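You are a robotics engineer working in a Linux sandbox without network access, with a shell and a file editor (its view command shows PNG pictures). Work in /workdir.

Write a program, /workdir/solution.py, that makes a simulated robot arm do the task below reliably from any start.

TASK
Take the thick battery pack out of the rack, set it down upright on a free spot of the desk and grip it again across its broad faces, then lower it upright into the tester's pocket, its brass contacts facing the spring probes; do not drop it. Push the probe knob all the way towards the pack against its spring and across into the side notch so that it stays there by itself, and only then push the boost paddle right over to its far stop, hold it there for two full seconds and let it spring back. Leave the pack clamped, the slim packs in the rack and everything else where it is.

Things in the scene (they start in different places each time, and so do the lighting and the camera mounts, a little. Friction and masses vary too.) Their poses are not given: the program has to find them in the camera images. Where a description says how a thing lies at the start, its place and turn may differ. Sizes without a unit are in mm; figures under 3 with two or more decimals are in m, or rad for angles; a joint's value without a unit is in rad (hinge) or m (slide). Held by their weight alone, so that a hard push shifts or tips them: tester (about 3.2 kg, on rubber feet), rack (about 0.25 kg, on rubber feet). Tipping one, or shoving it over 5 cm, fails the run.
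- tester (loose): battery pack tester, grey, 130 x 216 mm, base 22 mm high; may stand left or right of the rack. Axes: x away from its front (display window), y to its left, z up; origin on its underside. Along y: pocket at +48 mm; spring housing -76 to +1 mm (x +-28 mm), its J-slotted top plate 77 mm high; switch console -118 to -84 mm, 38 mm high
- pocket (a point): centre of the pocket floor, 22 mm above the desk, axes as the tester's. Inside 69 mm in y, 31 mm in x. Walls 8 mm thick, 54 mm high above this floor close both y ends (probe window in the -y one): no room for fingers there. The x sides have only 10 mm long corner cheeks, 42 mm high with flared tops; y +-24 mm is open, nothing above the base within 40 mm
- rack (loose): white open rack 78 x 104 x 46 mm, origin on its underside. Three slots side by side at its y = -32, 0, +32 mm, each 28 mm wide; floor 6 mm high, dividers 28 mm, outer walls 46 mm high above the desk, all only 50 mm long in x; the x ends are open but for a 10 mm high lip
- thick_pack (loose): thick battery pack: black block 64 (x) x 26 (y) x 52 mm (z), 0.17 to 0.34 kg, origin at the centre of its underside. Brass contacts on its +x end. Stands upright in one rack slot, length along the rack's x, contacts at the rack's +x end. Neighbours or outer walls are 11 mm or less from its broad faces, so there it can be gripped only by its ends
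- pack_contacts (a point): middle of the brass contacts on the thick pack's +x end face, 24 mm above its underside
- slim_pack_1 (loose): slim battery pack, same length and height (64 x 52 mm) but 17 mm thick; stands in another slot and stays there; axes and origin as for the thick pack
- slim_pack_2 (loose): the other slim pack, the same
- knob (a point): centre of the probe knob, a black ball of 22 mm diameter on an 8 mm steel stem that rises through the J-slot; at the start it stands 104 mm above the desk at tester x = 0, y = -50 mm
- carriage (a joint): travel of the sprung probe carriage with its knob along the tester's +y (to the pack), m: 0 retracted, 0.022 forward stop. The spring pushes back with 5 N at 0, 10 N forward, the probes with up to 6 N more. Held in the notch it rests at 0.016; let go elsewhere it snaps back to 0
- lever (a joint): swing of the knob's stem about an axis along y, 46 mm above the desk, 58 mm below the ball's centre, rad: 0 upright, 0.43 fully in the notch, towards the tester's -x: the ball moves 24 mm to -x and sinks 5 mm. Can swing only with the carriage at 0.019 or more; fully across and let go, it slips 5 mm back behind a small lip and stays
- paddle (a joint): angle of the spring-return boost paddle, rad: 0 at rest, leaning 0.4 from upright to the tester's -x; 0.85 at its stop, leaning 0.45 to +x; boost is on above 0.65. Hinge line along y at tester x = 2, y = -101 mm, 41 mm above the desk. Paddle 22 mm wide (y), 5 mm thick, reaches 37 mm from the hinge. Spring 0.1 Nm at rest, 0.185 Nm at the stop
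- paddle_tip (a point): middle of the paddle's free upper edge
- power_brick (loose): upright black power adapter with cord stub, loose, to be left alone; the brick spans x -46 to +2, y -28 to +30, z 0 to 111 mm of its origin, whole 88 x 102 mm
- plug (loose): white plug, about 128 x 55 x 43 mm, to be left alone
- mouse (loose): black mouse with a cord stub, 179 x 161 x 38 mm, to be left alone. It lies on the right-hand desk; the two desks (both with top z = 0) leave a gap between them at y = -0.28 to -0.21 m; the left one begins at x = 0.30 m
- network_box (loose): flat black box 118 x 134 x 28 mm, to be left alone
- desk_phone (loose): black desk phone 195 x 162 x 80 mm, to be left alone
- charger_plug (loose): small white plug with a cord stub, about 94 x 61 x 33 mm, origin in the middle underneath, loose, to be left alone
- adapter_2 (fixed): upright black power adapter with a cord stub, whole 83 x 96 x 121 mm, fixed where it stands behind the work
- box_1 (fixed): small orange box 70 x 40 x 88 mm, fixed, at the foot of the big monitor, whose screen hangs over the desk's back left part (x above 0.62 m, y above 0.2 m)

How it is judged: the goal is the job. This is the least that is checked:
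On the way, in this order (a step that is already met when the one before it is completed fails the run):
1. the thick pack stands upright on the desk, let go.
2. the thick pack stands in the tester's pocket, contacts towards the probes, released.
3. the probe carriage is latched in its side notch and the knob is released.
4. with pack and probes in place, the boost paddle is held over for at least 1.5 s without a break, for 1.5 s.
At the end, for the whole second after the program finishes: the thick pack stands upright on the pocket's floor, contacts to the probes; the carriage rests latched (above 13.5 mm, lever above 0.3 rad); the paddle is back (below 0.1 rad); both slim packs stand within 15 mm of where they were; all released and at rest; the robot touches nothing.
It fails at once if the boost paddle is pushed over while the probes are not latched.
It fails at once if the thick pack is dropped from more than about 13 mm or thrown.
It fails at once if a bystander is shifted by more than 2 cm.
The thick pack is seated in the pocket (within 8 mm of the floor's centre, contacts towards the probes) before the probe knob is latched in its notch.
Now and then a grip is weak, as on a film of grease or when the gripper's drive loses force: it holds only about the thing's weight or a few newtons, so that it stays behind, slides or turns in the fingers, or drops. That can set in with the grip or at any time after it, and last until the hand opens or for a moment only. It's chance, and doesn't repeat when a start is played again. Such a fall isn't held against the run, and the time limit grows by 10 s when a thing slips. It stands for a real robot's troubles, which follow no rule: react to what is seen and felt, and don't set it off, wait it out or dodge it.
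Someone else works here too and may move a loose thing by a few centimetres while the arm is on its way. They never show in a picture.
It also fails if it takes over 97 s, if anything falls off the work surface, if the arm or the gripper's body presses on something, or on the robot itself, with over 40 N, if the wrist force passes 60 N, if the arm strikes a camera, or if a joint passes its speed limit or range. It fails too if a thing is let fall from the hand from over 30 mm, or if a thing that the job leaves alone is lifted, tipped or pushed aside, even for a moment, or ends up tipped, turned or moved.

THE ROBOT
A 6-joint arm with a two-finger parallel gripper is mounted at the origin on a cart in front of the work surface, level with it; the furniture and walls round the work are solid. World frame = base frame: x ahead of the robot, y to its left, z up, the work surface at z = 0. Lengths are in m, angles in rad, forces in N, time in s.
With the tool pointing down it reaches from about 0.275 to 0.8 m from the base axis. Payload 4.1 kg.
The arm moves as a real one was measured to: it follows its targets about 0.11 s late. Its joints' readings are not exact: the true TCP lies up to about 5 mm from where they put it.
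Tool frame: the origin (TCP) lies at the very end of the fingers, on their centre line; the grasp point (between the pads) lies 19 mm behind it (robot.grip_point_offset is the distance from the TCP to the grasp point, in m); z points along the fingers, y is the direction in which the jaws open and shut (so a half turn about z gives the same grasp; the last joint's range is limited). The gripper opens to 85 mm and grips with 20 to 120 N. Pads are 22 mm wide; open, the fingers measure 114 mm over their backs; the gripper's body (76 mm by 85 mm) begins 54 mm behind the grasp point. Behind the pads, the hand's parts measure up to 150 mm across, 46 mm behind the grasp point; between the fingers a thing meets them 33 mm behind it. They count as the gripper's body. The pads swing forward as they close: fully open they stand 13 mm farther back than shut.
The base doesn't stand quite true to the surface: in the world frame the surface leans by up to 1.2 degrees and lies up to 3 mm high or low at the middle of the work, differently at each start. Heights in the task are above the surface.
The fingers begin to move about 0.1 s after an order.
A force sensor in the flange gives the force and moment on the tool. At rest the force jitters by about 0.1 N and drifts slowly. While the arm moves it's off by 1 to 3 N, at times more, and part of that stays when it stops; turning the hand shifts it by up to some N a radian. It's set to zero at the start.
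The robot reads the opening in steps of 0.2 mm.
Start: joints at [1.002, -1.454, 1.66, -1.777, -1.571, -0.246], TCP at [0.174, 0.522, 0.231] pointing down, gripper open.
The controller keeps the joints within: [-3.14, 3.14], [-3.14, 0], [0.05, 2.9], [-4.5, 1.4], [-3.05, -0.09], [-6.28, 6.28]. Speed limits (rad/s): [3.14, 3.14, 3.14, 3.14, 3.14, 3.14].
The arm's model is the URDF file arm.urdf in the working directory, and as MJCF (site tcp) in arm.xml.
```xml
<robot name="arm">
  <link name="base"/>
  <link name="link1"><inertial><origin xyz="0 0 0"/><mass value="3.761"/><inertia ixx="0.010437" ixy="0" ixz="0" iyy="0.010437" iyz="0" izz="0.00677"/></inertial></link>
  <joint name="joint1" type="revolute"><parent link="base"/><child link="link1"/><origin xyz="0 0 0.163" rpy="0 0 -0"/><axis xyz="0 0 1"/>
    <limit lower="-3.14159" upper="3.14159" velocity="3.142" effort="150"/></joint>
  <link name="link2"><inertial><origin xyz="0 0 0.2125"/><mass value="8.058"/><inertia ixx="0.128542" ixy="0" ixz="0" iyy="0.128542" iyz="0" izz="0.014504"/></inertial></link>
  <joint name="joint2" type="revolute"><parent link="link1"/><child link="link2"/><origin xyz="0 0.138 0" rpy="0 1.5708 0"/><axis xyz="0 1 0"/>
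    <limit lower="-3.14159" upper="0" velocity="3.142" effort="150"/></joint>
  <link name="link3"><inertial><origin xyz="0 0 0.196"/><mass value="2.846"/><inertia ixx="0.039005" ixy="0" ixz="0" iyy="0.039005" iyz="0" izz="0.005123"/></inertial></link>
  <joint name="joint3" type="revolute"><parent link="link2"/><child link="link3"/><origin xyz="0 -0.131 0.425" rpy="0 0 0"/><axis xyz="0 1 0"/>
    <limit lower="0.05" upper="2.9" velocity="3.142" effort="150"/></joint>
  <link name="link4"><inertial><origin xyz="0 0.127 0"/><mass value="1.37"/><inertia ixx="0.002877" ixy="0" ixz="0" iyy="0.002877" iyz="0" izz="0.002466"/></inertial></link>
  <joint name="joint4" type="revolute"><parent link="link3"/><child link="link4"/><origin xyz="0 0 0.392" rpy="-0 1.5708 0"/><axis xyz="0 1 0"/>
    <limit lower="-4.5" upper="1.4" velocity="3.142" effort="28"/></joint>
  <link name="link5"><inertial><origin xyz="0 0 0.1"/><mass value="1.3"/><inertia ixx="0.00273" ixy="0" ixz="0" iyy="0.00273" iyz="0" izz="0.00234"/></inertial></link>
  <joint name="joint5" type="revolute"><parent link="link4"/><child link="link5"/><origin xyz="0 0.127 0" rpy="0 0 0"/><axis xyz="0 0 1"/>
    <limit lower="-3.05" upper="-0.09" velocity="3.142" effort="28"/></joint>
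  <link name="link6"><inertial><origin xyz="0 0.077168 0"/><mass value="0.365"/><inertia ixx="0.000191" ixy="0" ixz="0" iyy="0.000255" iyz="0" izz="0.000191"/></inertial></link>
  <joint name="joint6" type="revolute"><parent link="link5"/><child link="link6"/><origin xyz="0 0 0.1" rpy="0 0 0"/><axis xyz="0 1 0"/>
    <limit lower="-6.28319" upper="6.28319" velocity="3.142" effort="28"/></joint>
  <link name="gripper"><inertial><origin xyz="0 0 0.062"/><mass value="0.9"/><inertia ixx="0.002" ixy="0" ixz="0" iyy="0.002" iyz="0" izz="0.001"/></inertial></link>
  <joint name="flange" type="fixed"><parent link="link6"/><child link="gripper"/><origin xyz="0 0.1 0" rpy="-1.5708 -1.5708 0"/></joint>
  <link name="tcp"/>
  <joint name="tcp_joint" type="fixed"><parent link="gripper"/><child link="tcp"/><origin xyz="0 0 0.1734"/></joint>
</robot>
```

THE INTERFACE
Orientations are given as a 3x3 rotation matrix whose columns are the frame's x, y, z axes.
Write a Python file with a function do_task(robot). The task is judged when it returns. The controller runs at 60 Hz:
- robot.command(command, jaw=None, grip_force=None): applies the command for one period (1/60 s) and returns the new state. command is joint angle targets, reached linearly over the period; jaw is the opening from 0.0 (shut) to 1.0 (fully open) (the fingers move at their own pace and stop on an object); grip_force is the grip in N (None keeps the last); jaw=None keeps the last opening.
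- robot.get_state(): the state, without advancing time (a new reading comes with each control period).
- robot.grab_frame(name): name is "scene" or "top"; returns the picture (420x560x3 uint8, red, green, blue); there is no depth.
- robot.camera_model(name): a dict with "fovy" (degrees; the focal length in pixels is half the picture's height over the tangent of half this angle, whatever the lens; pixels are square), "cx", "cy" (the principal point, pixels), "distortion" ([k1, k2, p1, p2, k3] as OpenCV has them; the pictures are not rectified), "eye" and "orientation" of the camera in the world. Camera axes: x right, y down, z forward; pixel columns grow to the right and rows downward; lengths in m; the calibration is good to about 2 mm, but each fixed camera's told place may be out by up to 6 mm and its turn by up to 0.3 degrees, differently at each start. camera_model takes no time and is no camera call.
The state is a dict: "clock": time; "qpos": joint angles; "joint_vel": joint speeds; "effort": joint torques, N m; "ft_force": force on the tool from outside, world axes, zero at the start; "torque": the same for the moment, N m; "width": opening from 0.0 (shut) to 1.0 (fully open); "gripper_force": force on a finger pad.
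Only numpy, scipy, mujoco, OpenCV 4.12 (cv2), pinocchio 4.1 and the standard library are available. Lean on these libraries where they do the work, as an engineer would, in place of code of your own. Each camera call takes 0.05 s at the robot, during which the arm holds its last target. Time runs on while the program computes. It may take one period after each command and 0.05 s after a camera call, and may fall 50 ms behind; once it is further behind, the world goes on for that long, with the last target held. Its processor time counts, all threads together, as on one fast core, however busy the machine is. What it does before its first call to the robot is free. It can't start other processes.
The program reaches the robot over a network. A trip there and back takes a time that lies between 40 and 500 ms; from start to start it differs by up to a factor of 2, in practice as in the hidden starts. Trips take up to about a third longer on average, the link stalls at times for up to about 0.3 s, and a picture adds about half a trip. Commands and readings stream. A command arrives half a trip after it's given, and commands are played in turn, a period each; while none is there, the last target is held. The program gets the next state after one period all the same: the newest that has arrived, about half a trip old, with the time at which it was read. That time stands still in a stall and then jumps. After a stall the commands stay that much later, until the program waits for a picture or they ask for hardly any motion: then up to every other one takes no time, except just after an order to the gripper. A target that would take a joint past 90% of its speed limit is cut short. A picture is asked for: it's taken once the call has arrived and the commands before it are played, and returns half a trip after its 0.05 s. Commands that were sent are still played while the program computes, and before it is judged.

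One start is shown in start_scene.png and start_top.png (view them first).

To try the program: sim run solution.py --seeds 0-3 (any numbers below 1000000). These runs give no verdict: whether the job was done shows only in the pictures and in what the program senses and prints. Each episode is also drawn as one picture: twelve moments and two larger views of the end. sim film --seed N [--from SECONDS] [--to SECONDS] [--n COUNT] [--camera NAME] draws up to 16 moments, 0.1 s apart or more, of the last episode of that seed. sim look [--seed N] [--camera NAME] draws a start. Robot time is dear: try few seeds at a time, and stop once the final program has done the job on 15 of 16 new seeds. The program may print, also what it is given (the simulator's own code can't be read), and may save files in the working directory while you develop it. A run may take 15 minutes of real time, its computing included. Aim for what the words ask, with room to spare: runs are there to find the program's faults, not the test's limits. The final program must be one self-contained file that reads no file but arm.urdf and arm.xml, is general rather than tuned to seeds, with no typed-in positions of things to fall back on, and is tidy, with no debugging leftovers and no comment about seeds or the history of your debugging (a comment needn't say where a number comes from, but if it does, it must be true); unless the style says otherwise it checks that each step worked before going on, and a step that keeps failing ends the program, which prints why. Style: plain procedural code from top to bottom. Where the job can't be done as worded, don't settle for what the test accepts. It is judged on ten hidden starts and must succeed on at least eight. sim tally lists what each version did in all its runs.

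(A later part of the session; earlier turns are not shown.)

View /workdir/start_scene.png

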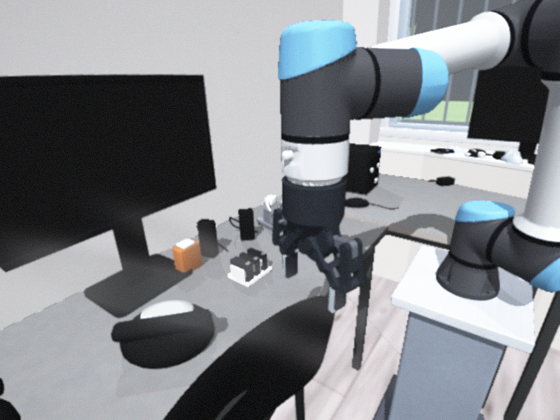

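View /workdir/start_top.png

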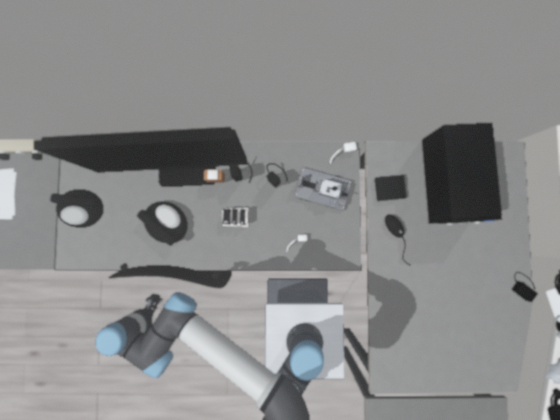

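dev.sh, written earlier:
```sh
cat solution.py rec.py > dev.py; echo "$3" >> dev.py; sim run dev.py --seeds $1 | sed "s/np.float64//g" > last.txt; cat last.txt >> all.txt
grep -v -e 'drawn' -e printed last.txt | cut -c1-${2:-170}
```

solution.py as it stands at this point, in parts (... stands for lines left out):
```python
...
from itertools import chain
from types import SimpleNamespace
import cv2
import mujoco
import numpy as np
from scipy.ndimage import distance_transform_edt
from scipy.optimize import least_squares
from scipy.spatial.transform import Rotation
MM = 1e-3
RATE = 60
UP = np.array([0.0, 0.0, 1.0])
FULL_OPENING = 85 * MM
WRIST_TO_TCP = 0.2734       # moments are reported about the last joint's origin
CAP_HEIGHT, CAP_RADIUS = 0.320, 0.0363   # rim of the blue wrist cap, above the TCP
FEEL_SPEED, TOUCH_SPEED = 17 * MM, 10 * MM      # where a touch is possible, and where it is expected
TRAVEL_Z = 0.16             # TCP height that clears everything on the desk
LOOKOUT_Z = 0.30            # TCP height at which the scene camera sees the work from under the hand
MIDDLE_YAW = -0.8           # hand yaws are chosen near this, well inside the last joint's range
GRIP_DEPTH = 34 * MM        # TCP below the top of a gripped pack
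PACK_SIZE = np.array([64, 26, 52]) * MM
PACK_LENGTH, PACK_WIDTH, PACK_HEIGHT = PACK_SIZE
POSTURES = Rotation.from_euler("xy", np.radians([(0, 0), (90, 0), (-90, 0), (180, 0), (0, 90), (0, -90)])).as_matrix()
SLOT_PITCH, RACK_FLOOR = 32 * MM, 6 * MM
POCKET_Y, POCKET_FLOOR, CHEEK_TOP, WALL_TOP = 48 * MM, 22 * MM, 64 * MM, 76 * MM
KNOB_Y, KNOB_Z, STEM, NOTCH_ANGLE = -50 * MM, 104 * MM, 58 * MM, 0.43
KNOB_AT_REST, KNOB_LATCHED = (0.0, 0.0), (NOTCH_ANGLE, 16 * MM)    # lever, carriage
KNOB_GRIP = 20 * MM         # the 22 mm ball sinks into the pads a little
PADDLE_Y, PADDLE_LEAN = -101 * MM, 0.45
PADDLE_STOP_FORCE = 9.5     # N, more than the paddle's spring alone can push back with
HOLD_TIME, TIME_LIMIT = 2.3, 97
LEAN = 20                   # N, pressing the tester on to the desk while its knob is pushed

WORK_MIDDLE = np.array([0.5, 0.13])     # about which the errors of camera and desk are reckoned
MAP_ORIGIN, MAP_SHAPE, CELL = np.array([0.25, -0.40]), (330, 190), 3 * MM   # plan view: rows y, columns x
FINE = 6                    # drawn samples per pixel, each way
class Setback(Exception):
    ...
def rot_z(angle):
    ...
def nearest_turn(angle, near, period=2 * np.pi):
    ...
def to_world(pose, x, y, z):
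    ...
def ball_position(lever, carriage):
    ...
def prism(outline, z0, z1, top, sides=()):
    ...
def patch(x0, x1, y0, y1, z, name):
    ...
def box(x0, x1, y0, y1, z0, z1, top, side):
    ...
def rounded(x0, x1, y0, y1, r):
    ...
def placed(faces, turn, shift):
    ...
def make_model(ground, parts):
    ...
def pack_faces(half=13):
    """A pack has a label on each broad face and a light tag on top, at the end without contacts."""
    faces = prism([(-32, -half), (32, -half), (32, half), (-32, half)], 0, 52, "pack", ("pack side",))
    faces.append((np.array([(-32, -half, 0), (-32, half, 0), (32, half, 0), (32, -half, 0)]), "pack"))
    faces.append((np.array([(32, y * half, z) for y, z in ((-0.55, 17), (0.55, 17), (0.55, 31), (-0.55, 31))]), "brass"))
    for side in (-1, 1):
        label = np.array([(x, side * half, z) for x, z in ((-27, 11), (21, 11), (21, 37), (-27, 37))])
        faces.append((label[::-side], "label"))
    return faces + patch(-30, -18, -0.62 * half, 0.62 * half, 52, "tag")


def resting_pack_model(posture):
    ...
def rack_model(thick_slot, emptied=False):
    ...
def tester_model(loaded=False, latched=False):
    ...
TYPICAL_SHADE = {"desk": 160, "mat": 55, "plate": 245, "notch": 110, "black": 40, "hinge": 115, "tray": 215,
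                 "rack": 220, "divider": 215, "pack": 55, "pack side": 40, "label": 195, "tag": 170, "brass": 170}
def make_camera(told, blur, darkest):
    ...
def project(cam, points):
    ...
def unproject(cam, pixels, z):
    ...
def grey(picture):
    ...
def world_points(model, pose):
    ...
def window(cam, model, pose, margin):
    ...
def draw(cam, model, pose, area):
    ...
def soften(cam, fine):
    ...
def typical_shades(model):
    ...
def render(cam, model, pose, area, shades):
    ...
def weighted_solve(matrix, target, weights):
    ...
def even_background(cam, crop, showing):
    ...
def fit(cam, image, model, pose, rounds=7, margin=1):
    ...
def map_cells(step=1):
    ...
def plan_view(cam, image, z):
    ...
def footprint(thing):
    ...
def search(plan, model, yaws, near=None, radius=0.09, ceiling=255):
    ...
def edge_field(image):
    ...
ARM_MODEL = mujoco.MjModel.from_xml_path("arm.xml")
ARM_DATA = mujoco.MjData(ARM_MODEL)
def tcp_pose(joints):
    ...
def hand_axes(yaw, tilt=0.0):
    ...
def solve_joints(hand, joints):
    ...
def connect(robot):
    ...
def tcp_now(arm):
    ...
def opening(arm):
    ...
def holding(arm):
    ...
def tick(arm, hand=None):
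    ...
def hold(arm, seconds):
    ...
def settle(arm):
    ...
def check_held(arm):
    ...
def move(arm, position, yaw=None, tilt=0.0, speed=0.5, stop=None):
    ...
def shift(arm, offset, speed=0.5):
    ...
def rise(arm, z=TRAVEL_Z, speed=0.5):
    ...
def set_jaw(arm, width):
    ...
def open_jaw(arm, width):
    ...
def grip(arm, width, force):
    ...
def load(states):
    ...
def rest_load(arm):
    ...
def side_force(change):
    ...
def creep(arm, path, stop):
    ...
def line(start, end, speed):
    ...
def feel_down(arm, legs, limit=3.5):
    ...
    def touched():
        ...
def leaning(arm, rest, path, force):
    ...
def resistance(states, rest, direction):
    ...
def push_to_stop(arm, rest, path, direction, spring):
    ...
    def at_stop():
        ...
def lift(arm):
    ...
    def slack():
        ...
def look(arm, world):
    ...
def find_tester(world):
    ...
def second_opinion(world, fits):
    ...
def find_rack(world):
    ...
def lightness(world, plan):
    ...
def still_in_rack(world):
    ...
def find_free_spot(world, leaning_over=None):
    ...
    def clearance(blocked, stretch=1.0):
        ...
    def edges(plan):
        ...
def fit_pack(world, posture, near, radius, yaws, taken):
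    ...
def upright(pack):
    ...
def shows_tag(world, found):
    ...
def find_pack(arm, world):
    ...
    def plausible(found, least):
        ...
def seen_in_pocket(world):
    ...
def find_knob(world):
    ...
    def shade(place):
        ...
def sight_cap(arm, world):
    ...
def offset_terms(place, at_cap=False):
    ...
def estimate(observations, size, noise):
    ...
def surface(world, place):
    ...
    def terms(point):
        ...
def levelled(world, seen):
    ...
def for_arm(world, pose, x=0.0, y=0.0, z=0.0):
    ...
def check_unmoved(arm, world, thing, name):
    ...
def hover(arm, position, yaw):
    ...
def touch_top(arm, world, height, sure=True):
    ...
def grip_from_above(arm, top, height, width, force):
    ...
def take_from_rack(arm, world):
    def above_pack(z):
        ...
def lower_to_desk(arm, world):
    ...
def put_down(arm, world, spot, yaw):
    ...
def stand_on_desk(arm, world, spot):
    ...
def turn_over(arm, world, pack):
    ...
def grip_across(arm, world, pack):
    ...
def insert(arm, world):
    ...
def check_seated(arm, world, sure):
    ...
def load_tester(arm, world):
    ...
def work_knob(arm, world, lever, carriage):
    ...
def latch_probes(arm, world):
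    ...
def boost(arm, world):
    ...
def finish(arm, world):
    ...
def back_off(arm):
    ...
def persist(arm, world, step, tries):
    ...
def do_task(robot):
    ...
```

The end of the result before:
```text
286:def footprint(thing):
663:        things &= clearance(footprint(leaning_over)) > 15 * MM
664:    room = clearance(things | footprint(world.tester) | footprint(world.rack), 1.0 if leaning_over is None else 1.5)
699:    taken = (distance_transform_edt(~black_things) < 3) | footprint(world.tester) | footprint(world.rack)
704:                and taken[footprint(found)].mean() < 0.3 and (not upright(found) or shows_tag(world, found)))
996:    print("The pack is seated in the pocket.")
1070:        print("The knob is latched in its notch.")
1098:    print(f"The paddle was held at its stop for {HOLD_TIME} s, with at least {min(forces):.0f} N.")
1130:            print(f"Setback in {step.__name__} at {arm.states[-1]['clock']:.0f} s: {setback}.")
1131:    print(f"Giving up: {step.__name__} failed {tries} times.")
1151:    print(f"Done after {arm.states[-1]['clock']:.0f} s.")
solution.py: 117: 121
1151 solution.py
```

```bash
cd /workdir && python - <<'EOF'
s=open('solution.py').read()
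a='''    faces.append((np.array([(32, y * half, z) for y, z in ((-0.55, 17), (0.55, 17), (0.55, 31), (-0.55, 31))]), "brass"))
'''
b='''    brass = np.array([(32, 0.55 * half * side, z) for side, z in ((-1, 17), (1, 17), (1, 31), (-1, 31))])
    faces.append((brass, "brass"))
'''
assert a in s
s=s.replace(a,b).replace("# N, more than the paddle's spring alone can push back with","# N, above the push of the paddle's spring alone")
open('solution.py','w').write(s)
EOF
sh dev.sh 16,21
```

```text
seed 16: ran (76.85 s, 0.53 s of it while the program computed)
  peaks (forces smoothed over 0.04 s; joint_speed as a share of its limit): {'wrist_N': 31.33, 'joint_speed': 0.68}; upsets: ['tester was moved 20 mm at 3.0 s']
      1.7 find_tester (array([ 0.548 ,  0.222 , -0.1095]), (0.93))
      2.0 still_in_rack (True, array([ 0.5399, -0.0194,  0.6481]), 0, (0.97))
      2.0 find_free_spot [ 0.391 -0.067]
      6.1 creep (True, array([ 0.5427, -0.0185,  0.0622]))
      6.4 feel_down ((0.0642), array([-6.0887,  0.3463, 18.7779,  0.1177,  1.7009, -0.0039]))
      8.4 creep (False, array([ 0.5427, -0.0185,  0.0482]))
      8.4 feel_down None
     15.6 creep (True, array([ 0.391 , -0.067 ,  0.0226]))
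     15.9 feel_down ((0.0244), array([-4.2565,  4.1668, 25.6178,  0.4247,  1.2619, -0.1182]))
     18.2 find_tester (array([ 0.5668,  0.2182, -0.1027]), (0.75))
     18.3 still_in_rack (False, array([ 0.5398, -0.0194,  0.643 ]), 0, (0.97))
     18.3 find_pack (array([ 0.3874, -0.0697, -1.7289]), (0.96), array([0., 0., 1.]))
     22.6 creep (True, array([ 0.391, -0.067,  0.056]))
     22.9 feel_down ((0.0578), array([-6.7924,  4.9407, 28.5051,  1.3638,  1.8097, -0.011 ]))
     24.7 creep (False, array([ 0.391 , -0.067 ,  0.0498]))
     24.7 feel_down None
     36.1 creep (True, array([0.5754, 0.2665, 0.0428]))
     36.4 feel_down ((0.0445), array([-3.0258, -0.672 , 15.6438, -0.1748,  1.0641,  0.029 ]))
     39.2 creep (True, array([0.5754, 0.2665, 0.0763]))
     39.5 feel_down ((0.0782), array([-4.2417, -1.3362, 14.1727, -0.4618,  1.1437,  0.0057]))
     39.7 The pack is seated in the pocket.
     39.7 find_knob (0.0, 0.0)
     43.5 creep (False, array([0.5684, 0.1721, 0.0977]))
     43.5 feel_down None
     46.9 creep (True, array([0.5709, 0.1958, 0.0958]))
     48.1 creep (True, array([0.5551, 0.196 , 0.0944]))
     49.1 creep (True, array([0.5548, 0.1883, 0.0952]))
     49.5 work_knob True
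     51.4 find_tester (array([ 0.5667,  0.2181, -0.0976]), (0.9))
     51.4 find_knob (0.18, 0.019)
     51.4 Setback in latch_probes at 51 s: the knob did not stay in its notch.
     53.0 find_tester (array([ 0.5667,  0.2181, -0.0962]), (0.9))
     53.0 find_knob (0.18, 0.019)
     53.0 find_knob (0.18, 0.019)
     56.6 creep (False, array([0.5602, 0.1919, 0.0967]))
     56.6 feel_down None
     58.5 creep (True, array([0.5607, 0.197 , 0.0956]))
     59.5 creep (True, array([0.5502, 0.1965, 0.0932]))
     60.7 creep (True, array([0.5498, 0.1871, 0.0938]))
     61.0 work_knob True
     63.0 find_tester (array([ 0.5669,  0.2181, -0.0977]), (0.86))
     63.0 find_knob (0.43, 0.016)
     63.0 The knob is latched in its notch.
     63.0 find_knob (0.43, 0.016)
     66.3 creep (False, array([0.5267, 0.1222, 0.074 ]))
     66.3 feel_down None
     67.6 creep (False, array([0.5526, 0.1197, 0.073 ]))
     70.3 creep (True, array([0.561 , 0.1188, 0.0665]))
     73.4 The paddle was held at its stop for 2.3 s, with at least 17 N.
     75.4 find_tester (array([ 0.5669,  0.2181, -0.0966]), (0.86))
     75.4 find_knob (0.43, 0.016)
     75.4 Done after 75 s.
    data/r20610.pkl
seed 21: ran (62.34 s, 0.55 s of it while the program computed)
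  peaks (forces smoothed over 0.04 s; joint_speed as a share of its limit): {'wrist_N': 27.59, 'joint_speed': 0.68}
      1.7 find_tester (array([ 0.4949, -0.0199, -0.2885]), (0.89))
      1.9 still_in_rack (True, array([ 0.5812,  0.2011, -0.17  ]), -1, (0.89))
      1.9 find_free_spot [0.436 0.236]
      5.5 creep (True, array([0.5725, 0.1623, 0.06  ]))
      5.8 feel_down ((0.0617), array([-3.9837,  0.0439, 13.2021, -0.1501,  1.0986, -0.0127]))
      7.7 creep (False, array([0.5725, 0.1623, 0.0457]))
      7.7 feel_down None
     14.5 creep (True, array([0.436, 0.236, 0.022]))
     14.8 feel_down ((0.0235), array([-3.1549, -0.9174, 18.4175, -0.7852,  1.2366, -0.0754]))
     17.0 find_tester (array([ 0.4948, -0.0201, -0.2879]), (0.89))
     17.1 still_in_rack (False, array([ 0.5823,  0.2026, -0.1722]), -1, (0.92))
     17.1 find_pack (array([ 0.4374,  0.2471, -1.8225]), (0.96), array([0., 0., 1.]))
     20.8 creep (True, array([0.4348, 0.2363, 0.0549]))
     21.1 feel_down ((0.0565), array([-4.0514, -1.2994, 16.4285, -0.4109,  1.0781, -0.004 ]))
     22.8 creep (False, array([0.4348, 0.2363, 0.0485]))
     22.8 feel_down None
     32.9 creep (True, array([0.5052, 0.0178, 0.0442]))
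     33.2 feel_down ((0.0457), array([-8.1201,  2.0561, 23.4811,  0.47  ,  2.615 , -0.1022]))
     35.5 creep (True, array([0.5052, 0.0178, 0.0779]))
     35.8 feel_down ((0.0796), array([-6.0257,  1.2293, 17.6594,  0.2858,  1.6901, -0.014 ]))
     36.0 The pack is seated in the pocket.
     36.0 find_knob (0.0, 0.0)
     39.7 creep (False, array([ 0.4812, -0.0731,  0.0985]))
     39.7 feel_down None
     43.0 creep (True, array([ 0.4879, -0.0506,  0.0966]))
     46.1 creep (True, array([ 0.4565, -0.0428,  0.0886]))
     47.2 creep (True, array([ 0.4543, -0.0519,  0.0896]))
     47.6 work_knob True
     49.4 find_tester (array([ 0.4949, -0.0195, -0.2917]), (0.82))
     49.4 find_knob (0.43, 0.016)
     49.4 The knob is latched in its notch.
     49.4 find_knob (0.43, 0.016)
     52.6 creep (False, array([ 0.4307, -0.1131,  0.0749]))
     52.6 feel_down None
     53.9 creep (False, array([ 0.4556, -0.1206,  0.0739]))
     56.0 creep (True, array([ 0.462 , -0.1225,  0.0689]))
     59.1 The paddle was held at its stop for 2.3 s, with at least 18 N.
     60.9 find_tester (array([ 0.495 , -0.0195, -0.292 ]), (0.82))
     60.9 find_knob (0.43, 0.016)
     60.9 Done after 61 s.
    data/r83342.pkl
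2 run
```

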